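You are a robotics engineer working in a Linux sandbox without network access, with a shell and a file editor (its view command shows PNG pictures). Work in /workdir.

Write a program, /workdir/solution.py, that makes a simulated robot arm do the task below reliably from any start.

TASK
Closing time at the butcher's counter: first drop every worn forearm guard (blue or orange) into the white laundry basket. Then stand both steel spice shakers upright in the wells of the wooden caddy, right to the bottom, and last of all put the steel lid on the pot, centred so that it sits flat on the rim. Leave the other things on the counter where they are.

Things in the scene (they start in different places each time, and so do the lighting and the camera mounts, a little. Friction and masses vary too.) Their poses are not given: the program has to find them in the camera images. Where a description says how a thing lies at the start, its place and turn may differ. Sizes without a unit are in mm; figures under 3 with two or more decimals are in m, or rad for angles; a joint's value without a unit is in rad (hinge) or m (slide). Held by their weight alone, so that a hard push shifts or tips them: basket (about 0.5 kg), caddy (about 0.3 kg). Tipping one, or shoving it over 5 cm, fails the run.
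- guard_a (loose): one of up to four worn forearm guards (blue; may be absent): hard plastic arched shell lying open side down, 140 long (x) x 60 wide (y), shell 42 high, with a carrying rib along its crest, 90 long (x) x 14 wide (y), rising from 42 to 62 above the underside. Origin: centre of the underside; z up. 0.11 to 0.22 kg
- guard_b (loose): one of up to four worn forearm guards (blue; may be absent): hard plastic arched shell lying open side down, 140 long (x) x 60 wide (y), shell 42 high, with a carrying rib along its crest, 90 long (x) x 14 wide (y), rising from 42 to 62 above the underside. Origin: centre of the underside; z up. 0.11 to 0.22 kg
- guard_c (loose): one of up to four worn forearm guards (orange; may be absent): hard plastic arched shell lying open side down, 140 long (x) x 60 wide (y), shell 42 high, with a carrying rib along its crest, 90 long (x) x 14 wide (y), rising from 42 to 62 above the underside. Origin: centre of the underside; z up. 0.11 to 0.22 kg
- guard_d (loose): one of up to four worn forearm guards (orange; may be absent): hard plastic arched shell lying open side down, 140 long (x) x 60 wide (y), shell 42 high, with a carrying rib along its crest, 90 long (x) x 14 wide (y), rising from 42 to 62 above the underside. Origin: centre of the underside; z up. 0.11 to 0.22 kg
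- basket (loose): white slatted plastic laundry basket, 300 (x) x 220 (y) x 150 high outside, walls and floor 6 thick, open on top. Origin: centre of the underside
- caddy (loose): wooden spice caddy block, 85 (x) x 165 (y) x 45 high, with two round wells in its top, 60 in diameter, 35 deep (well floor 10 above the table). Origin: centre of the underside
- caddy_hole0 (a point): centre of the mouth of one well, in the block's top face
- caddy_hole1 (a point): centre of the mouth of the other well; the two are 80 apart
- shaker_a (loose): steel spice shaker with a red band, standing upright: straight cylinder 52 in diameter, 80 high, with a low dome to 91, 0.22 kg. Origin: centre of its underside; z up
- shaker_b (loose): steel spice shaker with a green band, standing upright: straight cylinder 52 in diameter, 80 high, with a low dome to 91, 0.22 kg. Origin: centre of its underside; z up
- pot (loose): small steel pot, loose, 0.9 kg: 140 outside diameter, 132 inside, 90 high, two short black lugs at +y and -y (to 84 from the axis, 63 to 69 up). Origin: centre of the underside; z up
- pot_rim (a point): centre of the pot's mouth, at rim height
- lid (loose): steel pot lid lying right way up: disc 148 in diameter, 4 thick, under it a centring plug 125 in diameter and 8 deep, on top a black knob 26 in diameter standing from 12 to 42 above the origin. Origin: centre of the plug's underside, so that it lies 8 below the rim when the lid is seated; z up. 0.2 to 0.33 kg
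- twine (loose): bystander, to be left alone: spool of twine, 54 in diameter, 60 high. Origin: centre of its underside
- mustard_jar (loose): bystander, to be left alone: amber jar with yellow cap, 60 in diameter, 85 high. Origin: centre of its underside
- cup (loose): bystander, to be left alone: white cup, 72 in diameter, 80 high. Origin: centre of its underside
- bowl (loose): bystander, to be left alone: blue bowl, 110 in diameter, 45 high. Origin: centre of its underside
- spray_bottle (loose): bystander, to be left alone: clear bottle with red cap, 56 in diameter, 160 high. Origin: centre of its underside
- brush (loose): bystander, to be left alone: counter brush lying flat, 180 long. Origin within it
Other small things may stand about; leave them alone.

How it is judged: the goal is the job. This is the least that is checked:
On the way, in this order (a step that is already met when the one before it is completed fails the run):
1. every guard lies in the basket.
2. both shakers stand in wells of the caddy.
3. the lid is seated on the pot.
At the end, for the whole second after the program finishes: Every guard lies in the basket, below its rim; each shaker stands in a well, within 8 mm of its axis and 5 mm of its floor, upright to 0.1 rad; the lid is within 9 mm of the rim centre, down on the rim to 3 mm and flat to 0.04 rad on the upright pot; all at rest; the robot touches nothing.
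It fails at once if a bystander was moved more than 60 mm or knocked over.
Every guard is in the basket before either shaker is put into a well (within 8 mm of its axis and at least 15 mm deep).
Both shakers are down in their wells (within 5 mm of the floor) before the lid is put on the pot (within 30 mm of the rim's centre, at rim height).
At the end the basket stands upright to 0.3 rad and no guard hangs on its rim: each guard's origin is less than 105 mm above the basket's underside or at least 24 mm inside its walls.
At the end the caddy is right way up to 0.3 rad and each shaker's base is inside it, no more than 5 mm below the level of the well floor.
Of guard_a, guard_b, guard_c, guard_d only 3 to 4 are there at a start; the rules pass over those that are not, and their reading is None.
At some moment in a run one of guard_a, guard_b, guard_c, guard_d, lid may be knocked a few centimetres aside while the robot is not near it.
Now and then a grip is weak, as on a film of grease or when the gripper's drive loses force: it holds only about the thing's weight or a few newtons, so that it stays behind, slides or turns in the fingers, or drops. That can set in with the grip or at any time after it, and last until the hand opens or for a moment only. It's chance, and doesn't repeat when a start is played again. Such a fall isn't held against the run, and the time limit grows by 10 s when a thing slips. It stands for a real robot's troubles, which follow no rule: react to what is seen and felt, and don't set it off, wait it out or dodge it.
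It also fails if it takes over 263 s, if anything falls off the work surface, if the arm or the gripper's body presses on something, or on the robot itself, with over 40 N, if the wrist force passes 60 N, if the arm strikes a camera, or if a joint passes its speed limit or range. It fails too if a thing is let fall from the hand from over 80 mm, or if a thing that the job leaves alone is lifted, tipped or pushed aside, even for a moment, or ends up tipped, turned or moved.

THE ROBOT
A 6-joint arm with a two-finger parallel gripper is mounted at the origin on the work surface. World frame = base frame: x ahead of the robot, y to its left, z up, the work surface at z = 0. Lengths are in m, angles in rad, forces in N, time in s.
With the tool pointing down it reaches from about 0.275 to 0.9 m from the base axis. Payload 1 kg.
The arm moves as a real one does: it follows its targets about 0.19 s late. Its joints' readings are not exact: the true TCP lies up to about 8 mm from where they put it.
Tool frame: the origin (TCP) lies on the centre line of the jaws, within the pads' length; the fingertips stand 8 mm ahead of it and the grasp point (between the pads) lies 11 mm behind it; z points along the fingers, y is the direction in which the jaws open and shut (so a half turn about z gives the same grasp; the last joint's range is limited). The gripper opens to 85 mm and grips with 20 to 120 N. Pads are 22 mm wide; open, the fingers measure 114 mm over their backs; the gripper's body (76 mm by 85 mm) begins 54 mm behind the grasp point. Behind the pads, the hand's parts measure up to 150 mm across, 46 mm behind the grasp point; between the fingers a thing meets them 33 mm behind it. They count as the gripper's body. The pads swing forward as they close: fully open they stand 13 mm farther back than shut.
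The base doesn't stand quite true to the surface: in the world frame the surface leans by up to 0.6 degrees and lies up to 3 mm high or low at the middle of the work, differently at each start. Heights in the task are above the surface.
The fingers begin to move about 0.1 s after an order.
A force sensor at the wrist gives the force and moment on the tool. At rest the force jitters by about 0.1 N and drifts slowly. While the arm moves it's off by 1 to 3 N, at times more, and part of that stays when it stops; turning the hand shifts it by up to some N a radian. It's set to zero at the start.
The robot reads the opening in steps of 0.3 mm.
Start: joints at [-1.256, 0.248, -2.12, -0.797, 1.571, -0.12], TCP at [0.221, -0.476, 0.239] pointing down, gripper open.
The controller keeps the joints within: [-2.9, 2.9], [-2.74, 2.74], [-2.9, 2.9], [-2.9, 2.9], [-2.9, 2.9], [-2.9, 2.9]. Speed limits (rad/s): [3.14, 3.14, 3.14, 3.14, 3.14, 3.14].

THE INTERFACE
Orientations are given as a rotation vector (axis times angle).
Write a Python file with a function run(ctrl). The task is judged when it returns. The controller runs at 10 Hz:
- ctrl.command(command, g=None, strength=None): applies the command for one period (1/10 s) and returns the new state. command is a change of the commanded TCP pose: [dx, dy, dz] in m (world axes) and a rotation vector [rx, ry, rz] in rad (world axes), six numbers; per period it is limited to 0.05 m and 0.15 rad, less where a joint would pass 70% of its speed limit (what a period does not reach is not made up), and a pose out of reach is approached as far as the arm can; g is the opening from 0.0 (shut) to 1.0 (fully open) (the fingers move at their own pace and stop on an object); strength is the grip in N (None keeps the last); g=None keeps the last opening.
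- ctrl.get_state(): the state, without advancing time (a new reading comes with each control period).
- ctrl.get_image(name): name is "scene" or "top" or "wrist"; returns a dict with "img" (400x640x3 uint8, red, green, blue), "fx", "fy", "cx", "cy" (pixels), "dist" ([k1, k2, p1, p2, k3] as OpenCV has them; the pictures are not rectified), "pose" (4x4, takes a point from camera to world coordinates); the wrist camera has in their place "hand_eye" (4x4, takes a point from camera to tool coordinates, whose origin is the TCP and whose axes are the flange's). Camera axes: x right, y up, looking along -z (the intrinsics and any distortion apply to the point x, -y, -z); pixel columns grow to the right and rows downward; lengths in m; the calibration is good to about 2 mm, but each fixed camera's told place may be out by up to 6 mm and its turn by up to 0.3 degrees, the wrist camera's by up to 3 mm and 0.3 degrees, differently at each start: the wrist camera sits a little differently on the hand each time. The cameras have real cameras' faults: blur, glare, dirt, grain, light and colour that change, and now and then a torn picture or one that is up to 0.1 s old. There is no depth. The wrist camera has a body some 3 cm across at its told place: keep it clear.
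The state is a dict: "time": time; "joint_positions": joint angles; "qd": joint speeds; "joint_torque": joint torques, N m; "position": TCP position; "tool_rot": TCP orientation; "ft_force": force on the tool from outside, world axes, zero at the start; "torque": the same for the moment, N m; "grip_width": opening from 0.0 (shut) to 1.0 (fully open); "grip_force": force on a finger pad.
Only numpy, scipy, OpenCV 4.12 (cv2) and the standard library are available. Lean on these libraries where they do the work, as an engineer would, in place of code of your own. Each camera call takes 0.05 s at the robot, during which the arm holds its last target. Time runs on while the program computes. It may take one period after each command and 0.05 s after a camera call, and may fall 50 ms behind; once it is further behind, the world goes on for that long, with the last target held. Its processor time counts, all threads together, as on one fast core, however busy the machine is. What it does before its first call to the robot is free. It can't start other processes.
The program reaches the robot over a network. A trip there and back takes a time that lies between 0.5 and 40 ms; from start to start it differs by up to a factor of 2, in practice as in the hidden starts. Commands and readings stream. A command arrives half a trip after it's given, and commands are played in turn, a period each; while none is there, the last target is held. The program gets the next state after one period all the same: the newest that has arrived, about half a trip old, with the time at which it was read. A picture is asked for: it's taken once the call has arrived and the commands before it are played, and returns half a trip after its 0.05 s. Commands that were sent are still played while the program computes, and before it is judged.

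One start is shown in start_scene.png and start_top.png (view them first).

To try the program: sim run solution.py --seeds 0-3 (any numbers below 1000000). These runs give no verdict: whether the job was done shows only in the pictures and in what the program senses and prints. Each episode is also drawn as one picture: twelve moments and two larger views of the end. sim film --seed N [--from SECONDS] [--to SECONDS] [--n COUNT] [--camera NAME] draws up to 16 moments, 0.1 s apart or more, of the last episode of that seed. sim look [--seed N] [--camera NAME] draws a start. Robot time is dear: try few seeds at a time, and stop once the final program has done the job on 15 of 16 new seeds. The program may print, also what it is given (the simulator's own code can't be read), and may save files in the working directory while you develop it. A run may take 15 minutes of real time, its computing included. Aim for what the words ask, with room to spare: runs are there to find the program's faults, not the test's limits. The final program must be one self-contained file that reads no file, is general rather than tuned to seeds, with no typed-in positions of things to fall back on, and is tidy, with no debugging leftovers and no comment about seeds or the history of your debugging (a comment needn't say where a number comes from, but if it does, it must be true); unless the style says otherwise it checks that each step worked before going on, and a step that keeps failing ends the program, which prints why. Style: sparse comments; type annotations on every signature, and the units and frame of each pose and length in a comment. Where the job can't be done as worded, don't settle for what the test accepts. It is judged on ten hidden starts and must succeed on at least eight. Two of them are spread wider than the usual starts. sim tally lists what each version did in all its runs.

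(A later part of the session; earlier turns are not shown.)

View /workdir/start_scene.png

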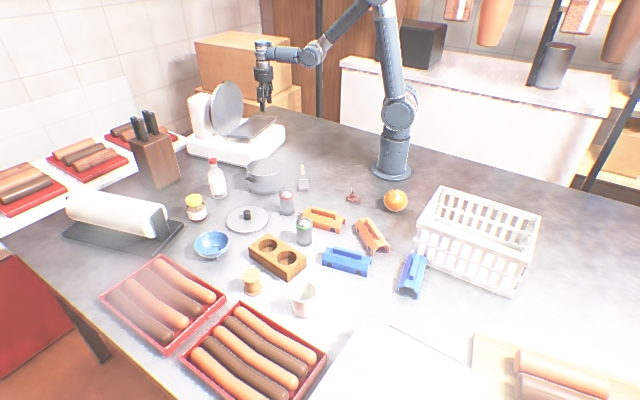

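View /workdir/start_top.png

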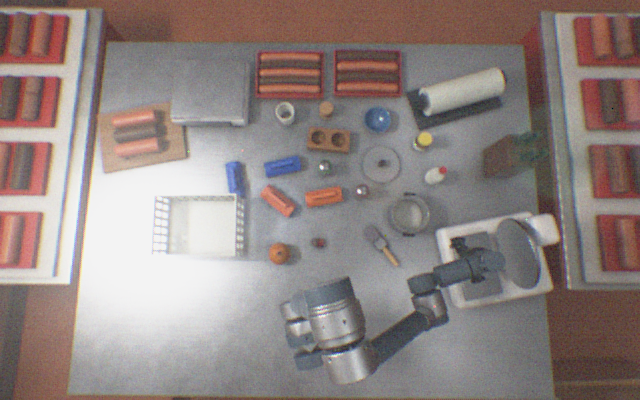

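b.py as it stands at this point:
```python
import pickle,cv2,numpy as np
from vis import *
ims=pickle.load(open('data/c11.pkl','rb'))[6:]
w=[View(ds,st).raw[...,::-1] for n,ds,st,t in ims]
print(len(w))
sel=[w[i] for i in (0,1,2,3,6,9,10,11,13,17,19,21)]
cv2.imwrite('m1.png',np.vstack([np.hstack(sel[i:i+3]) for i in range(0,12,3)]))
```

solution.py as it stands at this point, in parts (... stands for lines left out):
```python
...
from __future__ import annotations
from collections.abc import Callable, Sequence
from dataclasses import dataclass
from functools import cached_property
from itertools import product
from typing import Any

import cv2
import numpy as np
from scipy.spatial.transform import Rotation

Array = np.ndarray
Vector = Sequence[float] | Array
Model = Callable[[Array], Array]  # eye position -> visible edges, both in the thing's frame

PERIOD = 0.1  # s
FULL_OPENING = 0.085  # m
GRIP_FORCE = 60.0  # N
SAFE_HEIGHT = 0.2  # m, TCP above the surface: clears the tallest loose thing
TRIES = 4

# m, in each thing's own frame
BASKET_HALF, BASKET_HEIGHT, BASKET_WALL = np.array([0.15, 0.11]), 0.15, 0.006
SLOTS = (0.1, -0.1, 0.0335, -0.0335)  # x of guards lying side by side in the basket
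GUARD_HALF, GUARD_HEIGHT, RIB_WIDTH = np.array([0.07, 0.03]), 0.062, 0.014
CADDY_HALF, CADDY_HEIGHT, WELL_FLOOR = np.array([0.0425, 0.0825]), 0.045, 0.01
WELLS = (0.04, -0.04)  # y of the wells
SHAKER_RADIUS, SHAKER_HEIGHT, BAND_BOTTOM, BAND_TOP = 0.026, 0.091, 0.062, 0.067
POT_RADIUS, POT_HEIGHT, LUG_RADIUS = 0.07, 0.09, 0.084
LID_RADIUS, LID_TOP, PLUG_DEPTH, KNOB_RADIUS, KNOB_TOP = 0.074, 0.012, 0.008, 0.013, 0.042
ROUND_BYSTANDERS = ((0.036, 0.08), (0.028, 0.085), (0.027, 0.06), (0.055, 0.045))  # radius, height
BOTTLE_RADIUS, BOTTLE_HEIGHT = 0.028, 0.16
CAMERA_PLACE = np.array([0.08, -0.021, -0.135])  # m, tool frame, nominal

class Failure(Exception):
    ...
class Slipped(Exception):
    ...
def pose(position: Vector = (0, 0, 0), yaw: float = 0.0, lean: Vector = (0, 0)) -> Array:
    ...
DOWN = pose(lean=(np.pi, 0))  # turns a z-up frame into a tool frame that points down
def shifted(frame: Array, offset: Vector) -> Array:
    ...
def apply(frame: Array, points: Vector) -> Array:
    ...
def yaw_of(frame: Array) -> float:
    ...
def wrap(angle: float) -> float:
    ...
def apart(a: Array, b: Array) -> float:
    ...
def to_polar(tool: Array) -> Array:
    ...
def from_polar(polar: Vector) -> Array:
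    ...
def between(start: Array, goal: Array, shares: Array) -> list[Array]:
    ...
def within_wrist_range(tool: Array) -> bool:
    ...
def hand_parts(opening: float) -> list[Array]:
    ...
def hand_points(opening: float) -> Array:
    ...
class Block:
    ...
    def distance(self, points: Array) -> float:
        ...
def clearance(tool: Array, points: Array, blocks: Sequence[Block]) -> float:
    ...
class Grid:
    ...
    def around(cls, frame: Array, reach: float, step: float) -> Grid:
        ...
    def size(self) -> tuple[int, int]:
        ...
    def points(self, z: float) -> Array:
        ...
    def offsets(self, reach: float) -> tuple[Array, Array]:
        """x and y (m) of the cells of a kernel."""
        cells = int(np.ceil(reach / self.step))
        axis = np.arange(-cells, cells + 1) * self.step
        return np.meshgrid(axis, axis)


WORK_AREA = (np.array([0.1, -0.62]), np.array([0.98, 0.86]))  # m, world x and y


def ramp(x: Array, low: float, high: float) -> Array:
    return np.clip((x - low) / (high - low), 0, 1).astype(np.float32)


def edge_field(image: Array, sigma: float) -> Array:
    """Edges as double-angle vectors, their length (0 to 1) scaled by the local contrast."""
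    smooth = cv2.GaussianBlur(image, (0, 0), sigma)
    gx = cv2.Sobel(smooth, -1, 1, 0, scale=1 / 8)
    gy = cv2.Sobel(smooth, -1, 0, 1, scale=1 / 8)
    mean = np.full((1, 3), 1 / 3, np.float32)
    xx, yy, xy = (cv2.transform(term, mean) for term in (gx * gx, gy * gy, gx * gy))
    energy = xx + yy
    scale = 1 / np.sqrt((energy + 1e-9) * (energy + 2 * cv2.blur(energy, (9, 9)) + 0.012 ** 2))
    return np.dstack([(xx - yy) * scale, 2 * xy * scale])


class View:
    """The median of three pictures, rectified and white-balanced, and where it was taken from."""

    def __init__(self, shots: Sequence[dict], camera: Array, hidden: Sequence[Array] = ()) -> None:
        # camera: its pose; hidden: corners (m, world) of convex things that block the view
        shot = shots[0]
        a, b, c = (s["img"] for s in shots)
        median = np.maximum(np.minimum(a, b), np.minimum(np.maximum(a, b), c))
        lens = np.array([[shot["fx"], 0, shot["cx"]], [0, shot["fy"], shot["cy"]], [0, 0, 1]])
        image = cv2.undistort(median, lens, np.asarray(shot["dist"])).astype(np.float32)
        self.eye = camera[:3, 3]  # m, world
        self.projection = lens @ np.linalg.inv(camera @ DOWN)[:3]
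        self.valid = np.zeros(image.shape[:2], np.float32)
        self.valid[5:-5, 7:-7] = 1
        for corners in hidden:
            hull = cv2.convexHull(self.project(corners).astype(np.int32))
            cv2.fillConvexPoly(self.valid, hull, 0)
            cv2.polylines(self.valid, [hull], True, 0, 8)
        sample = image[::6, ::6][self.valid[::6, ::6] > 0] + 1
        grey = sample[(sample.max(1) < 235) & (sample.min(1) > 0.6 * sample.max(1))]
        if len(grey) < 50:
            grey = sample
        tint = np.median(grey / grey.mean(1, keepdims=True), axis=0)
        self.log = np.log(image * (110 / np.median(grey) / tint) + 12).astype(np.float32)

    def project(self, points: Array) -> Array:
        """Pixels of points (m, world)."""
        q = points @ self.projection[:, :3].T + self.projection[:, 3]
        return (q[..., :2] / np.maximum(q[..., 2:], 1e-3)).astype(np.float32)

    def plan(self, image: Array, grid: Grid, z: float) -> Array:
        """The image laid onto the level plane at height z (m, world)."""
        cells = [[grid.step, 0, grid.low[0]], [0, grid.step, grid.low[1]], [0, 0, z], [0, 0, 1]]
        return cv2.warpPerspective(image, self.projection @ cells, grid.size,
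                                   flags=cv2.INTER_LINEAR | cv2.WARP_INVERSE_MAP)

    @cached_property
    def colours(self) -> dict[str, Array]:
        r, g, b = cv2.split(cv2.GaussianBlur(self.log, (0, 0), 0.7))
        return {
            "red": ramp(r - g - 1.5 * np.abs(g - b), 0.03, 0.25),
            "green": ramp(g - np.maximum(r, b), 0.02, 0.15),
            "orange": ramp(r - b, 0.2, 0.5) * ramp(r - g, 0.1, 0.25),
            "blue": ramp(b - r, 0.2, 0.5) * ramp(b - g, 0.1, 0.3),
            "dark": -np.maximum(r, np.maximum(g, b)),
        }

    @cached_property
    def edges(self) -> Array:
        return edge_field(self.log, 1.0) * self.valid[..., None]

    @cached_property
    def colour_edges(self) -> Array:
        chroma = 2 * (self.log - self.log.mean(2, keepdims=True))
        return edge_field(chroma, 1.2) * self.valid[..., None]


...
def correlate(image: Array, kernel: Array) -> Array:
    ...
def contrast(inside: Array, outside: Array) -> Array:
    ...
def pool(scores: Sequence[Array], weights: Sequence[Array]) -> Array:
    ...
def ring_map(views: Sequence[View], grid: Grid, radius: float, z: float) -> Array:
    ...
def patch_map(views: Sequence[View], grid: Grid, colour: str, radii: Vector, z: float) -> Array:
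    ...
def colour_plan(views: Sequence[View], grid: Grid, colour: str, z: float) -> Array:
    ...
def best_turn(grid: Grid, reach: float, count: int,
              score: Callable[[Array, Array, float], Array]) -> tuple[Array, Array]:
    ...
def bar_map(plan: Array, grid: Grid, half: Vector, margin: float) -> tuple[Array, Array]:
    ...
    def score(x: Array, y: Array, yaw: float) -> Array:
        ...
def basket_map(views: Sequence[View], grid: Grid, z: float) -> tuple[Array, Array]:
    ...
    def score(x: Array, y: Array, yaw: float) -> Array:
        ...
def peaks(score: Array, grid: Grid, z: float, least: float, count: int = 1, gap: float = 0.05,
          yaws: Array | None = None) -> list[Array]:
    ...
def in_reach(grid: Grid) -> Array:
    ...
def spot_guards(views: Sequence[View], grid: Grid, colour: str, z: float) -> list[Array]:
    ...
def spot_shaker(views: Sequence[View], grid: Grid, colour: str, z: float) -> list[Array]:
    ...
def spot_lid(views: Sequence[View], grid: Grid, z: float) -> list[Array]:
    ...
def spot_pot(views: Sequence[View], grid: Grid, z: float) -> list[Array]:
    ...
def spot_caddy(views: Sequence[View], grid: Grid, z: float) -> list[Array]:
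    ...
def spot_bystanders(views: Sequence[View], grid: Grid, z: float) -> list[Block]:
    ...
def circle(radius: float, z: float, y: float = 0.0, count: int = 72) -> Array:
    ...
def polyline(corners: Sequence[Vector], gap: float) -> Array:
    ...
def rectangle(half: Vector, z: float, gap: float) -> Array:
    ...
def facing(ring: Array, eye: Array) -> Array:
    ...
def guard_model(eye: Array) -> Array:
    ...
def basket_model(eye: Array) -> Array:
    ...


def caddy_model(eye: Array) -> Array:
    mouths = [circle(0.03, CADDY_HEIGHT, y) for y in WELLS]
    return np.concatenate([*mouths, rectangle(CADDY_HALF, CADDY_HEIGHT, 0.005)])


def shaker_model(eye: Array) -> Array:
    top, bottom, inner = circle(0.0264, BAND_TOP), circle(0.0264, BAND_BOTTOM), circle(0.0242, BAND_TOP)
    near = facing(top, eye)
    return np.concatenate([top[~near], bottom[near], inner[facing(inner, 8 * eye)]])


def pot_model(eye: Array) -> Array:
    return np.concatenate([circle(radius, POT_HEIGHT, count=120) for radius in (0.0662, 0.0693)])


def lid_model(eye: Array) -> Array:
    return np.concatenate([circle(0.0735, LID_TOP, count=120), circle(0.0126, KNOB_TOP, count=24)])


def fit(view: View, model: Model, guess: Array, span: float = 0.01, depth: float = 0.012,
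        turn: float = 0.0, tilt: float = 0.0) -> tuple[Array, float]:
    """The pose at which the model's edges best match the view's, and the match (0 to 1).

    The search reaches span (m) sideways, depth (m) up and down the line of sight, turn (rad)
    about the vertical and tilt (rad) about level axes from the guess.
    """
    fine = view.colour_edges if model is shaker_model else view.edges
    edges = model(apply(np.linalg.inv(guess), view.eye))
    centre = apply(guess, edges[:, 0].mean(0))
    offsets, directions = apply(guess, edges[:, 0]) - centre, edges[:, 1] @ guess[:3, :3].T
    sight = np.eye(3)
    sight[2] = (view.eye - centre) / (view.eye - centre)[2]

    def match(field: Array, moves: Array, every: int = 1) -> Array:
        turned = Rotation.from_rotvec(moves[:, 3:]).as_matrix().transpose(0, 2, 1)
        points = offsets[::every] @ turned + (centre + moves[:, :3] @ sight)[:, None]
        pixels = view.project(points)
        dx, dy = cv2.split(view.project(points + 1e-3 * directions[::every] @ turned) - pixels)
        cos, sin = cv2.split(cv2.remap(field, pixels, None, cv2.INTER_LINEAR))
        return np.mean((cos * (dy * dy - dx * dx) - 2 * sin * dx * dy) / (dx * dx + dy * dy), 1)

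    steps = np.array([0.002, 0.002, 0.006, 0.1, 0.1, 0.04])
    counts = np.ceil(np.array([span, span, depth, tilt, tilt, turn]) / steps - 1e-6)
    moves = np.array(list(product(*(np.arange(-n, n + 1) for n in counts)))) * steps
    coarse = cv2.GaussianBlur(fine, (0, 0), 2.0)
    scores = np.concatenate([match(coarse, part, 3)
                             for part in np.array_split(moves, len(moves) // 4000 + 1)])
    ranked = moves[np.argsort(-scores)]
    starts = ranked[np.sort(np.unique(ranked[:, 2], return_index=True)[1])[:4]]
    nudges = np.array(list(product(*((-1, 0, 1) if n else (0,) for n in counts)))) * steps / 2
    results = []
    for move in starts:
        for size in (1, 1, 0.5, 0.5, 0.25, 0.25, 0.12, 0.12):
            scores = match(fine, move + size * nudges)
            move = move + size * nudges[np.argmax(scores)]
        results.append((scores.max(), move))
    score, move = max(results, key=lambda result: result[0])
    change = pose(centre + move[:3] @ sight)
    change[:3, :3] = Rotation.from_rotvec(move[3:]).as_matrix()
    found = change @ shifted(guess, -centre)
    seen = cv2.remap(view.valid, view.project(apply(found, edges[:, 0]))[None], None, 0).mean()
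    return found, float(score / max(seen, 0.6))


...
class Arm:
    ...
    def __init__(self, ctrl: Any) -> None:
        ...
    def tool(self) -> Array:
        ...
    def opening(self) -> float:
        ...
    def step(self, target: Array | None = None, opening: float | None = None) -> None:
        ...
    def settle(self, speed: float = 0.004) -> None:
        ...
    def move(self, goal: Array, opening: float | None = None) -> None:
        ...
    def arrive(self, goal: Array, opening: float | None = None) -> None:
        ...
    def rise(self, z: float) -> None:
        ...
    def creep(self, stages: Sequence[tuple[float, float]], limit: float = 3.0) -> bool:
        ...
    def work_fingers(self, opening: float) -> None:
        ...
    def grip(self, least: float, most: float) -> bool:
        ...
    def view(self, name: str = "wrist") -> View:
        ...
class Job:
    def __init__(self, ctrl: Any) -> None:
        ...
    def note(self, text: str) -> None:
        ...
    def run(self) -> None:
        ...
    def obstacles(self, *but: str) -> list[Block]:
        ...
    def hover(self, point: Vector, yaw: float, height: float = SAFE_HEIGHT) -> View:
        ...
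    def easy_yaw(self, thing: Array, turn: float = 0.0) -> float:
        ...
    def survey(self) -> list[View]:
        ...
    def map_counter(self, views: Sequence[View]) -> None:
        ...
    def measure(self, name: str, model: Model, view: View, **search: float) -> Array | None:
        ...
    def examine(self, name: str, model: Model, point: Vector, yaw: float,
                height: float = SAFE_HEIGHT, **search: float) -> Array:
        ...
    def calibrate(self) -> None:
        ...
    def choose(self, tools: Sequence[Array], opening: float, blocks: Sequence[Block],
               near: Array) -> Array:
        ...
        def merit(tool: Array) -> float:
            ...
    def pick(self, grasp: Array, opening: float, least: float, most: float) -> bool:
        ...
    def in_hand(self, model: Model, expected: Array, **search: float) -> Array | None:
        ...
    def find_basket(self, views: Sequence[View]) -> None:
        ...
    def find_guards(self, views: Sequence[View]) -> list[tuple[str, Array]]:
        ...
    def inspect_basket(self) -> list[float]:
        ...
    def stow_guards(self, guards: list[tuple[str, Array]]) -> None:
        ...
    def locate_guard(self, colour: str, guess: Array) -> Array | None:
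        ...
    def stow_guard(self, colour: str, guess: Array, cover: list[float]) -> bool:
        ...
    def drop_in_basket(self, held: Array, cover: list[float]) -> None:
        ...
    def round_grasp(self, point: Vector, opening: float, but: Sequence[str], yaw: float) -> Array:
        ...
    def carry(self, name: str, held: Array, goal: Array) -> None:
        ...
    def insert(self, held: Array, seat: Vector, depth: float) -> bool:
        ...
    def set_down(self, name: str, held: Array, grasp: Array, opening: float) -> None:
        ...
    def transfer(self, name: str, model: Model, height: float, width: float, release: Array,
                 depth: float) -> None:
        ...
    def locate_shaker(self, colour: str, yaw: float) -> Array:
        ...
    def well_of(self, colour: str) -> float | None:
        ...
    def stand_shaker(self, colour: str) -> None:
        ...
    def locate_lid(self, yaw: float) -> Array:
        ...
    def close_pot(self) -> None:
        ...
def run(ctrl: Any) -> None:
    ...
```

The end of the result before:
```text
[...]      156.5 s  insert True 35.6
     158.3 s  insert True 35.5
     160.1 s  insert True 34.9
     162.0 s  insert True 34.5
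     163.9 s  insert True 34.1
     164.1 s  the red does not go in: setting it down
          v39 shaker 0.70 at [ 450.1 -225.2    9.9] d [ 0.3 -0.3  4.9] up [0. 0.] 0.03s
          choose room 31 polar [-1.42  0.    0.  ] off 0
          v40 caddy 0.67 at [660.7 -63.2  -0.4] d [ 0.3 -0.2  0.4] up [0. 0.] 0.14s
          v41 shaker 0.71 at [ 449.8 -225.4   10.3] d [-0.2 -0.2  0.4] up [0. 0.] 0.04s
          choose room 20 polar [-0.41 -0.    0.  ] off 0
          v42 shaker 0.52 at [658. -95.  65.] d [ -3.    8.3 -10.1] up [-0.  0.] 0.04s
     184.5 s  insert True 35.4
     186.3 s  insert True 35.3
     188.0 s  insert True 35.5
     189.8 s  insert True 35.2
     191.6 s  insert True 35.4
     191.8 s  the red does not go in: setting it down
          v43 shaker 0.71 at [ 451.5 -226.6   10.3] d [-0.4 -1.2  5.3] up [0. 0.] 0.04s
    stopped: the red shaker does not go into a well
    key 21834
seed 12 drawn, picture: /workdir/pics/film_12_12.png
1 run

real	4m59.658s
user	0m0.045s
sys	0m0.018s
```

```bash
cd /workdir; cat > off.py <<'E'
import pickle,cv2,numpy as np,solution as S
from solution import *
np.set_printoptions(precision=2,suppress=True,linewidth=170)
cv2.setNumThreads(1)
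class Run:
    def __init__(s,n): s.r=pickle.load(open(f'data/run{n}.pkl','rb')); s.c={}
    def v(s,i):
        if i not in s.c:
            d,cam,hid,st=s.r['views'][i]; v=View([d]*3,cam,hid); v.raw=d['img'][...,::-1]; v.st=st
            K=np.array([[d['fx'],0,d['cx']],[0,d['fy'],d['cy']],[0,0,1]]); v.raw=cv2.undistort(np.ascontiguousarray(v.raw),K,d['dist']); s.c[i]=v
        return s.c[i]
    def draw(s,i,fits=None,k=1):
        v=s.v(i); im=cv2.resize(v.raw,None,fx=k,fy=k)
        if fits is None: fits=[(getattr(S,f[1]),f[5]) for f in s.r['fits'] if f[0]==i and hasattr(S,f[1])]
        for m,T in fits:
            for p in v.project(apply(T,m(apply(np.linalg.inv(T),v.eye))[:,0])): cv2.circle(im,(round((p[0]+.5)*k-.5),round((p[1]+.5)*k-.5)),int(k>1),(0,255,255),-1)
        cv2.putText(im,str(i),(5,20),0,.7,(0,255,0),2); return im
def sheet(ims,n=3,out='m1.png'):
    ims=list(ims)
    while len(ims)%n: ims.append(ims[0]*0)
    cv2.imwrite(out,np.vstack([np.hstack(ims[i:i+n]) for i in range(0,len(ims),n)]))
if __name__=='__main__':
    import sys
    r=Run(sys.argv[1]); sheet(r.draw(int(i)) for i in sys.argv[2:])
E
python3 off.py 12 2 3 4 5 6 9 12 21 28 29 30 31
```

View /workdir/m1.png

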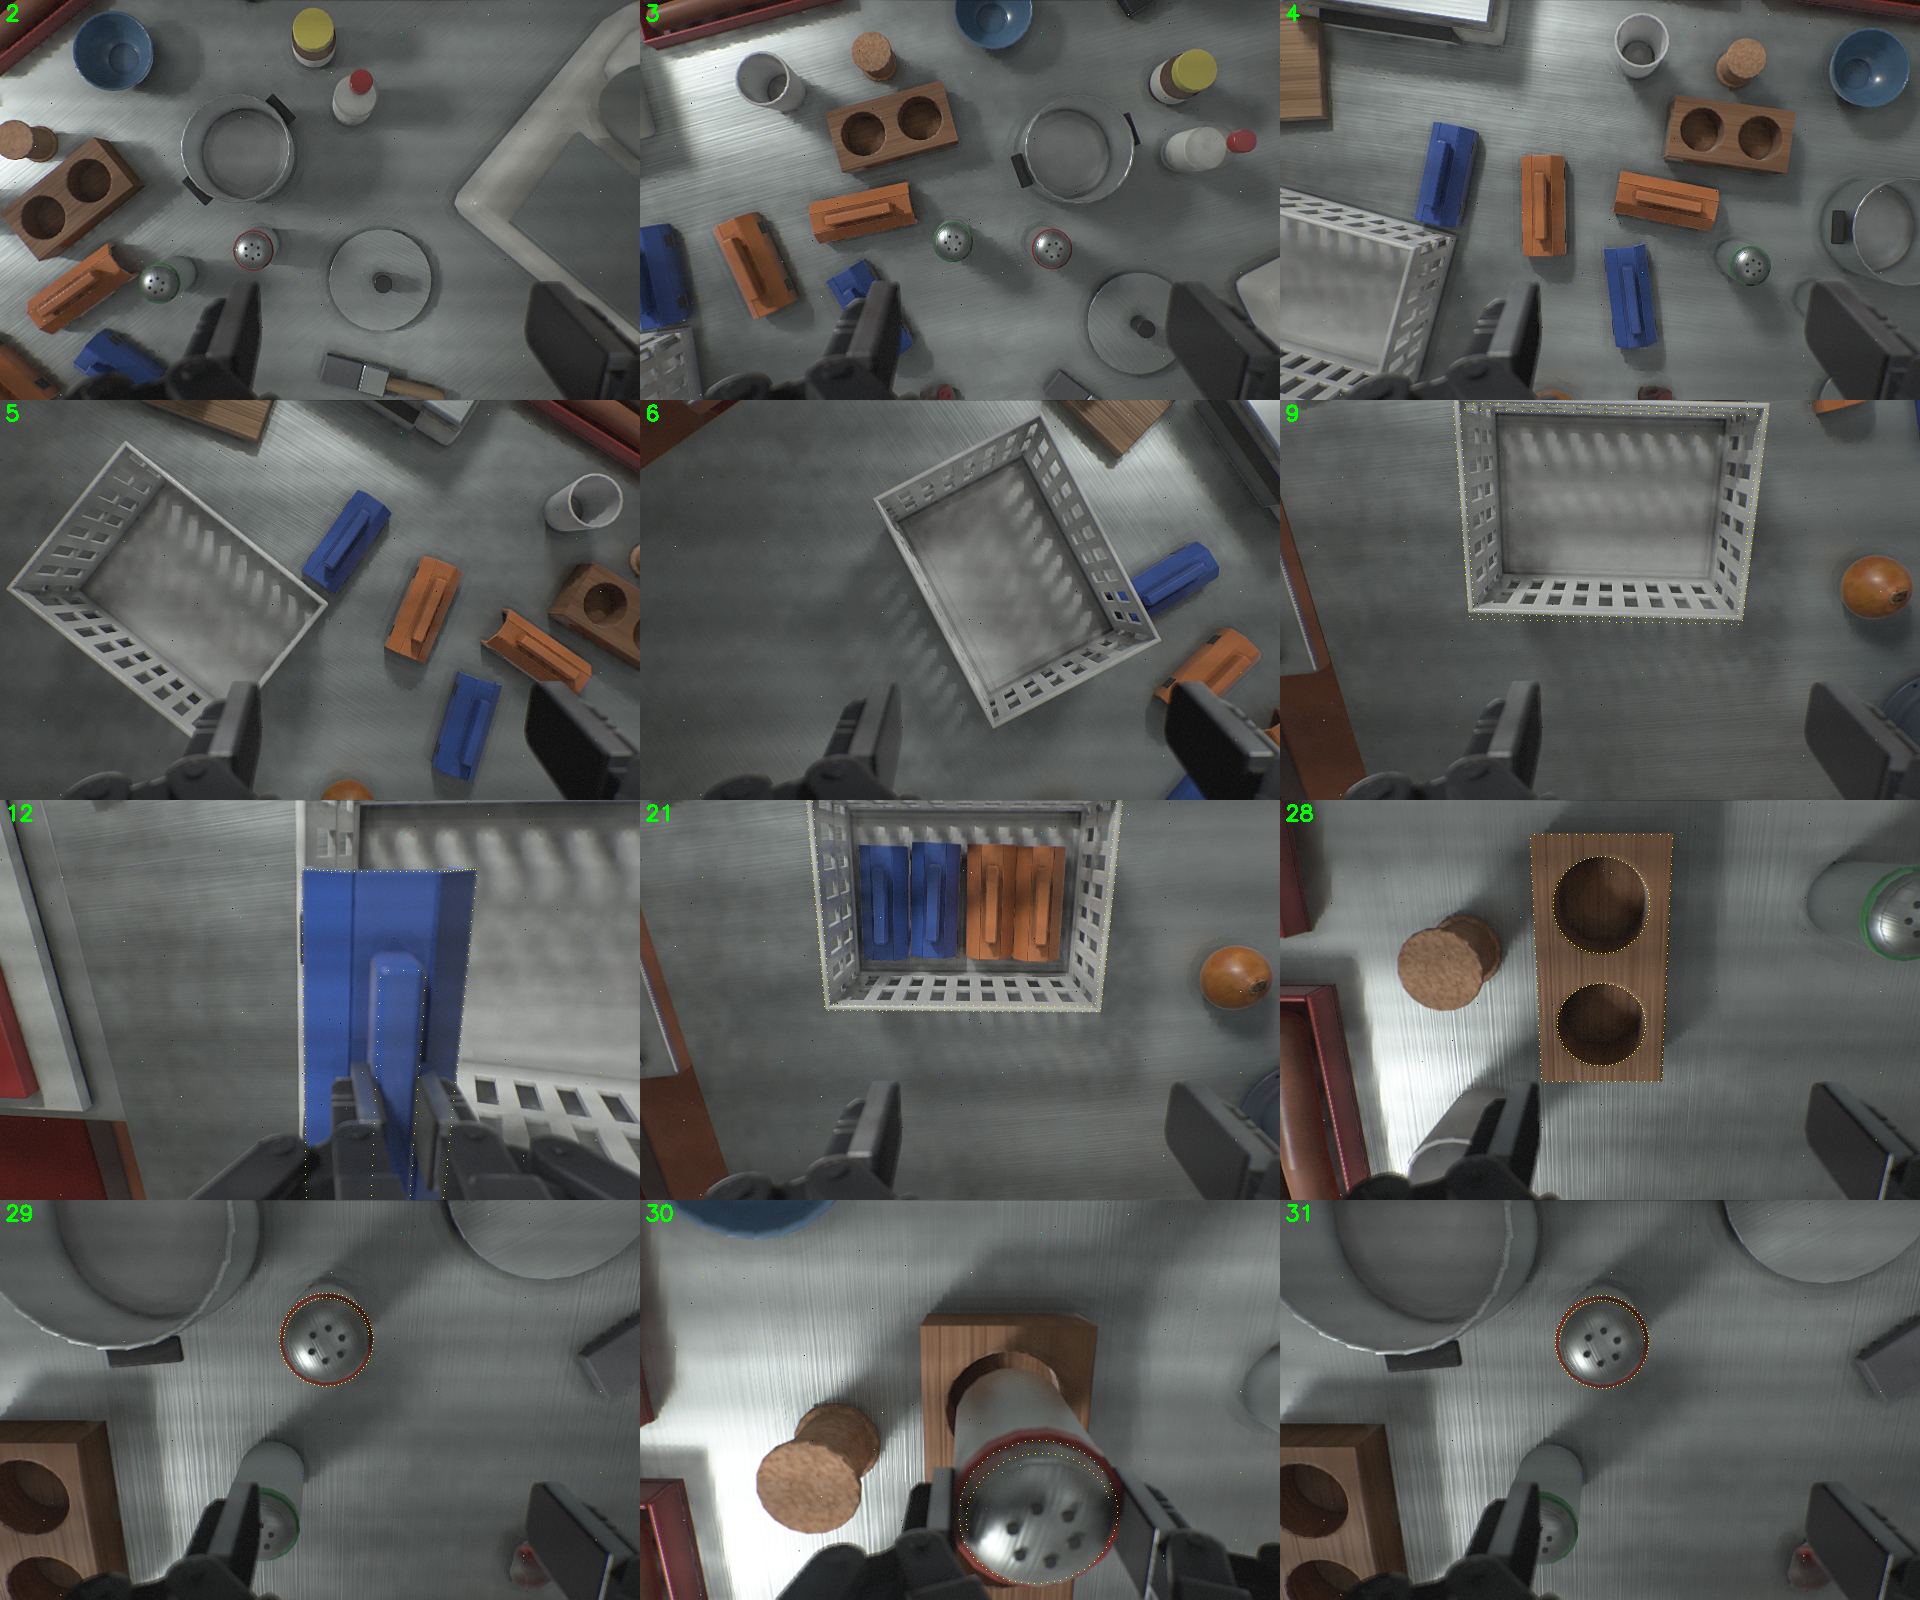

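```bash
cd /workdir; python3 - <<'E'
import re
s=open('solution.py').read()
s=s.replace("0.026, 0.091, 0.062, 0.067","0.026, 0.091, 0.074, 0.079")
s=s.replace("from scipy.spatial","from scipy.ndimage import maximum_filter\nfrom scipy.spatial")
s=s.replace('''    @cached_property
    def colour_edges(self) -> Array:
        chroma = 2 * (self.log - self.log.mean(2, keepdims=True))
        return edge_field(chroma, 1.2) * self.valid[..., None]
''','''    def outline(self, colour: str) -> Array:
        """Edges as vectors (length 0 to 1) that point towards more of a colour."""
        mix = np.array([COLOUR_AXES[colour]], np.float32)
        amount = cv2.GaussianBlur(cv2.transform(self.log, mix), (0, 0), 1.2)
        gx, gy = (cv2.Sobel(amount, -1, *order, scale=1 / 8) for order in ((1, 0), (0, 1)))
        energy = gx * gx + gy * gy
        scale = self.valid / np.sqrt(energy + 2 * cv2.blur(energy, (9, 9)) + 0.025 ** 2)
        return np.dstack([gx * scale, gy * scale])
''')
s=s.replace('''WORK_AREA = (''','''COLOUR_AXES = {"red": (1, -2, 1), "green": (-1, 2, -1), "orange": (1, 0, -1), "blue": (-1, 0, 1)}
WORK_AREA = (''')
s=s.replace('''    top, bottom, inner = circle(0.0264, BAND_TOP), circle(0.0264, BAND_BOTTOM), circle(0.0242, BAND_TOP)
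''','''    top, bottom = circle(0.0264, BAND_TOP), circle(0.0264, BAND_BOTTOM)
    inner = circle(0.0242, BAND_TOP)
''').replace("inner[facing(inner, 8 * eye)]]","inner[facing(inner, 8 * eye)] * [[1], [-1]]]")
s=s.replace('''def fit(view: View, model: Model, guess: Array, span: float = 0.01, depth: float = 0.012,
        turn: float = 0.0, tilt: float = 0.0) -> tuple[Array, float]:''','''def fit(view: View, model: Model, guess: Array, span: float = 0.01, depth: float = 0.012,
        turn: float = 0.0, tilt: float = 0.0, colour: str = "") -> tuple[Array, float]:''')
s=s.replace('''level axes from the guess.
''','''level axes from the guess. If a colour is given, only
    edges that have it on their left count.
''')
s=s.replace("view.colour_edges if model is shaker_model else view.edges","view.outline(colour) if colour else view.edges")
s=s.replace('''        return np.mean((cos * (dy''','''        if colour:
            return np.mean((cos * dy - sin * dx) / np.hypot(dx, dy), 1)
        return np.mean((cos * (dy''')
s=s.replace('''    ranked = moves[np.argsort(-scores)]
    starts = ranked[np.sort(np.unique(ranked[:, 2], return_index=True)[1])[:4]]
''','''    table = scores.reshape((2 * counts + 1).astype(int))
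    summits = np.flatnonzero(table == maximum_filter(table, size=(3, 3, 1, 1, 1, 3)))
    starts = moves[summits[np.argsort(-scores[summits])[:8]]]
''').replace("coarse = cv2.GaussianBlur(fine, (0, 0), 2.0)","coarse = cv2.GaussianBlur(fine, (0, 0), 1.5)")
open('solution.py','w').write(s)
E
cat > t1.py <<'E'
from off import *
import time
r=Run(12)
for i,m,g,a,k,f,s in r.r['fits']:
    k=dict(k)
    if m=='shaker_model': k['colour']='red'; g=shifted(g,(0,0,-.012 if 'span' in k else 0))
    t=time.time();f2,s2=fit(r.v(i),getattr(S,m),g,*a,**k); print(i,m,f[:3,3]*1e3,round(s,2),f2[:3,3]*1e3,round(s2,2),round(time.time()-t,2))
for st,tg,h in r.r['states']:
    if 63.5<st['time']<66.5 or 99<st['time']<102: print(round(st['time'],1),tg*1e3,st['position']*1e3,st['ft_force'],round(st['grip_width']*85,1),round(st['grip_force'],1))
ims=pickle.load(open('data/c11.pkl','rb'))[6:]
for i in (6,7,8,9,18,19):
    n,ds,st,(tag,q,yaw)=ims[i]; T=pose(st['position']); T[:3,:3]=Rotation.from_rotvec(st['tool_rot']).as_matrix()
    v=View(ds,T@ds[0]['hand_eye'],[apply(T,p) for p in hand_parts(st['grip_width']*.085)])
    f,s=fit(v,shaker_model,pose([*q,.03*(i==19)]),colour=tag.strip('h'),depth=.018); print(tag,f[:3,3]*1e3,s)
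E
python3 t1.py
```

```text
7 caddy_model [662.13 -62.63   0.  ] 0.64 [662.13 -62.63   0.  ] 0.64 0.37
8 caddy_model [658.5  -64.75   0.  ] 0.65 [658.5  -64.75   0.  ] 0.65 0.35
9 basket_model [365.55 459.73  -8.25] 0.44 [372.76 458.71  -6.75] 0.57 0.29
11 guard_model [548.03 320.09  -4.53] 0.65 [548.03 320.09  -4.53] 0.65 0.23
12 guard_model [380.01 557.69 193.99] 0.51 [380.01 557.69 193.99] 0.51 0.09
13 guard_model [524.35 177.15  -2.64] 0.68 [524.35 177.15  -2.64] 0.68 0.25
14 guard_model [354.62 359.72 192.14] 0.49 [354.62 359.72 192.14] 0.49 0.09
16 guard_model [452.9   46.13  -4.86] 0.66 [452.9   46.13  -4.86] 0.66 0.19
17 guard_model [372.13 492.3  188.58] 0.49 [372.13 492.3  188.58] 0.49 0.09
18 guard_model [567.87   6.21  -1.89] 0.67 [567.87   6.21  -1.89] 0.67 0.23
19 guard_model [566.91   7.    -2.25] 0.69 [566.91   7.    -2.25] 0.69 0.21
20 guard_model [360.54 426.47 187.96] 0.45 [360.54 426.47 187.96] 0.45 0.08
21 basket_model [372.58 458.71  -7.14] 0.64 [372.58 458.71  -7.14] 0.64 0.28
28 caddy_model [660.49 -62.85  -1.11] 0.67 [660.49 -62.85  -1.11] 0.67 0.26
29 shaker_model [ 447.06 -222.39   10.5 ] 0.7 [ 447.   -222.61   -0.75] 0.71 0.05
30 shaker_model [657.83 -94.78  64.2 ] 0.53 [ 660.79 -104.96   66.09] 0.61 0.05
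31 shaker_model [ 448.69 -223.49   10.25] 0.71 [ 448.71 -223.73   -1.  ] 0.71 0.05
32 caddy_model [660.5  -63.04  -0.36] 0.67 [660.5  -63.05  -0.33] 0.67 0.25
33 shaker_model [ 448.44 -223.62   10.25] 0.7 [ 448.36 -223.91   -0.97] 0.71 0.05
34 shaker_model [657.69 -95.01  64.96] 0.53 [ 660.84 -105.14   67.18] 0.6 0.05
35 shaker_model [ 450.06 -224.84   10.25] 0.71 [ 450.07 -225.09   -1.  ] 0.71 0.05
36 caddy_model [660.5  -62.94  -0.75] 0.67 [660.5  -62.94  -0.75] 0.67 0.27
37 shaker_model [ 449.81 -224.91   10.61] 0.71 [ 449.73 -225.13   -0.97] 0.71 0.05
38 shaker_model [657.75 -94.79  64.21] 0.51 [ 660.78 -105.04   66.43] 0.62 0.05
39 shaker_model [ 450.09 -225.19    9.89] 0.7 [ 450.02 -225.5    -1.  ] 0.71 0.05
40 caddy_model [660.75 -63.16  -0.39] 0.67 [660.75 -63.16  -0.39] 0.67 0.27
41 shaker_model [ 449.84 -225.38   10.28] 0.71 [ 449.89 -225.68   -0.97] 0.71 0.05
42 shaker_model [658.05 -94.99  64.97] 0.52 [ 661.2  -105.27   67.22] 0.61 0.05
43 shaker_model [ 451.45 -226.6    10.25] 0.71 [ 451.35 -226.84   -1.  ] 0.71 0.05
63.5 [567.87   6.21  88.11] [569.12   6.15 104.14] [0.18 0.56 0.12] 34.0 0.0
63.6 [567.87   6.21  88.11] [568.71   6.18  93.94] [-0.17  0.82 -0.45] 34.0 0.0
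63.7 [567.87   6.21  88.11] [568.65   6.18  90.17] [-0.35  0.88 -0.23] 34.0 0.0
63.8 [567.87   6.21  88.11] [568.81   6.19  89.37] [-0.14  0.58  0.09] 34.0 0.0
63.9 [567.87   6.21  88.11] [568.6    6.2   88.94] [-0.16  0.83  0.2 ] 34.0 0.0
64.0 [567.87   6.21  84.89] [568.48   6.2   88.62] [-0.12  0.88  0.18] 34.0 0.0
64.1 [567.87   6.21  81.67] [568.46   6.19  86.96] [-0.24  0.75  0.31] 34.0 0.0
64.2 [567.87   6.21  78.44] [568.08   6.24  83.86] [-0.18  0.53  0.17] 34.0 0.0
64.3 [567.87   6.21  75.22] [567.96   6.26  80.64] [ 0.16  0.54 -0.15] 34.0 0.0
64.4 [567.87   6.21  72.  ] [567.94   6.24  77.45] [ 0.27  0.66 -0.  ] 34.0 0.0
64.5 [567.87   6.21  68.78] [567.94   6.27  74.24] [-0.03  0.66 -0.07] 34.0 0.0
64.6 [567.87   6.21  65.55] [567.89   6.24  71.01] [-0.2   0.74 -0.03] 34.0 0.0
64.7 [567.87   6.21  62.33] [567.83   6.23  67.77] [-0.15  0.69  0.18] 34.0 0.0
64.8 [567.87   6.21  59.11] [567.72   6.22  64.5 ] [-0.29  0.83  0.35] 34.0 0.0
64.9 [567.87   6.21  57.11] [567.53   6.09  61.22] [-0.32  0.54  0.17] 34.0 0.0
65.0 [567.87   6.21  55.11] [567.33   6.11  58.48] [-0.23  0.7  -0.15] 34.0 0.0
65.1 [567.87   6.21  53.11] [567.24   6.09  56.28] [-0.22  0.74 -0.09] 34.0 0.0
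65.2 [567.87   6.21  53.11] [567.02   6.13  54.16] [-0.08  0.6  -0.08] 34.0 0.0
65.3 [567.87   6.21  53.11] [566.85   6.15  52.95] [-0.25  0.92 -0.12] 34.0 0.0
65.4 [567.87   6.21  53.11] [566.96   6.13  52.72] [-0.28  0.66  0.02] 34.0 0.0
65.5 [567.87   6.21  53.11] [567.38   6.08  52.85] [-0.29  0.73  0.08] 34.0 0.0
65.6 [567.87   6.21  53.11] [567.64   6.05  52.92] [-0.05  0.74 -0.01] 20.7 0.0
65.7 [567.87   6.21  53.11] [568.23   5.99  53.37] [0.11 0.47 2.28] 12.2 62.4
65.8 [567.87   6.21  53.11] [568.27   5.95  53.38] [-0.34  0.6   1.47] 12.2 62.2
65.9 [567.87   6.21  58.34] [568.25   5.99  53.37] [-0.01  0.53  1.38] 12.2 62.2
66.0 [567.87   6.21  72.52] [567.35   6.02  53.8 ] [-0.13  0.87 -1.58] 13.9 4.2
66.1 [567.87   6.21  93.42] [567.44   6.08  62.58] [-0.34  0.88 -2.09] 13.9 2.6
66.2 [567.87   6.21 118.81] [568.42   5.97  79.23] [ 0.65  0.43 -0.6 ] 4.8 0.0
66.3 [567.87   6.21 123.3 ] [568.08   6.08  99.41] [-0.29  1.21  0.13] 0.0 0.0
66.4 [567.87   6.21 134.9 ] [569.11   5.87 115.16] [-0.36  0.23  0.17] 0.0 0.0
99.0 [ 660.4  -102.85  174.89] [ 642.57 -116.65  172.45] [ 0.54  0.12 -2.58] 49.6 62.7
99.1 [ 660.4  -102.85  170.21] [ 651.57 -108.91  172.21] [ 0.83  1.24 -1.84] 49.6 62.7
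99.2 [ 660.4  -102.85  159.05] [ 655.92 -105.55  170.33] [-0.04  0.54 -1.51] 49.6 62.7
99.3 [ 660.4  -102.85  145.73] [ 657.23 -104.09  163.2 ] [-0.53  0.23 -1.99] 49.6 62.7
99.4 [ 660.4  -102.85  134.57] [ 660.19 -104.11  154.48] [-0.26  0.23 -1.59] 49.6 62.7
99.5 [ 660.4  -102.85  129.89] [ 660.61 -103.77  143.37] [ 0.14  0.57 -2.36] 49.6 62.7
99.6 [ 660.4  -102.85  129.89] [ 659.43 -103.17  133.85] [-0.46  0.72 -3.7 ] 49.6 62.7
99.7 [ 660.4  -102.85  129.89] [ 660.18 -103.12  131.25] [-0.16  0.45 -2.76] 49.6 62.7
99.8 [ 660.4  -102.85  129.89] [ 660.82 -103.13  130.99] [-0.07  0.52 -2.21] 49.6 62.7
100.1 [ 661.14 -104.97  126.55] [ 660.7  -103.01  130.12] [-0.43  0.38 -1.92] 49.6 62.7
100.2 [ 662.51 -108.93  120.36] [ 660.9  -103.05  128.2 ] [ 0.08  0.31 -1.85] 49.6 62.7
100.3 [ 663.24 -111.07  117.03] [ 660.4  -103.61  122.54] [-0.12  1.09 -2.51] 49.6 62.7
100.4 [ 663.24 -111.07  117.03] [ 660.99 -107.05  118.01] [-0.29  0.48 -2.32] 49.6 62.7
100.5 [ 663.24 -111.07  117.03] [ 662.28 -109.21  116.98] [-0.13  0.53 -2.43] 49.6 62.7
100.6 [ 663.24 -111.07  117.03] [ 662.87 -110.27  116.91] [-0.35  0.32 -2.45] 49.6 62.7
100.7 [ 663.24 -111.07  115.73] [ 663.12 -110.63  116.92] [-0.21  0.69 -2.34] 49.6 62.7
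100.8 [ 663.24 -111.07  114.43] [ 663.3  -110.89  116.43] [-0.23  0.83 -2.19] 49.6 62.7
100.9 [ 663.24 -111.07  113.13] [ 663.29 -111.02  115.24] [-0.35  0.61 -2.32] 49.6 62.7
101.0 [ 663.24 -111.07  111.83] [ 663.47 -111.12  114.13] [-0.19  0.83 -2.35] 49.6 62.7
101.1 [ 663.24 -111.07  110.53] [ 663.59 -111.18  112.92] [-0.46  0.48 -2.15] 49.6 62.7
101.2 [ 663.24 -111.07  109.23] [ 663.77 -111.14  111.76] [-0.31  0.66 -2.12] 49.6 62.7
101.3 [ 663.24 -111.07  107.93] [ 664.5  -111.28  111.44] [-1.35  1.36  1.6 ] 49.6 63.1
101.4 [ 663.24 -111.07  111.44] [ 665.08 -111.42  111.29] [-1.76  1.35  3.89] 49.6 63.3
101.5 [ 663.24 -111.07  111.44] [ 665.07 -111.46  111.32] [-1.46  1.35  3.4 ] 49.6 63.3
101.6 [ 663.24 -111.07  114.23] [ 665.05 -111.42  111.28] [-1.52  1.26  3.68] 49.6 63.3
101.7 [ 663.24 -111.07  117.03] [ 664.09 -111.34  111.36] [0.46 0.38 0.1 ] 49.6 62.9
101.8 [ 664.99 -111.07  117.03] [ 662.22 -110.84  111.8 ] [-0.65  0.68 -2.84] 49.6 62.7
101.9 [ 666.74 -111.07  117.03] [ 662.37 -110.95  113.55] [-0.47  0.2  -1.95] 49.6 62.7
102.0 [ 666.74 -111.07  117.03] [ 663.11 -111.04  113.91] [-0.43  0.7  -3.18] 49.6 62.7
red [506.59  77.33  -8.25] 0.7006338238716125
red [507.9   72.25  -8.25] 0.707554817199707
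red [513.73  72.55  -8.25] 0.7109394073486328
green [667.23 -87.09  -9.75] 0.7115092277526855
hred [510.3   69.05  -5.61] 0.6497241854667664
hred [509.31  68.92  23.64] 0.6308785676956177
```

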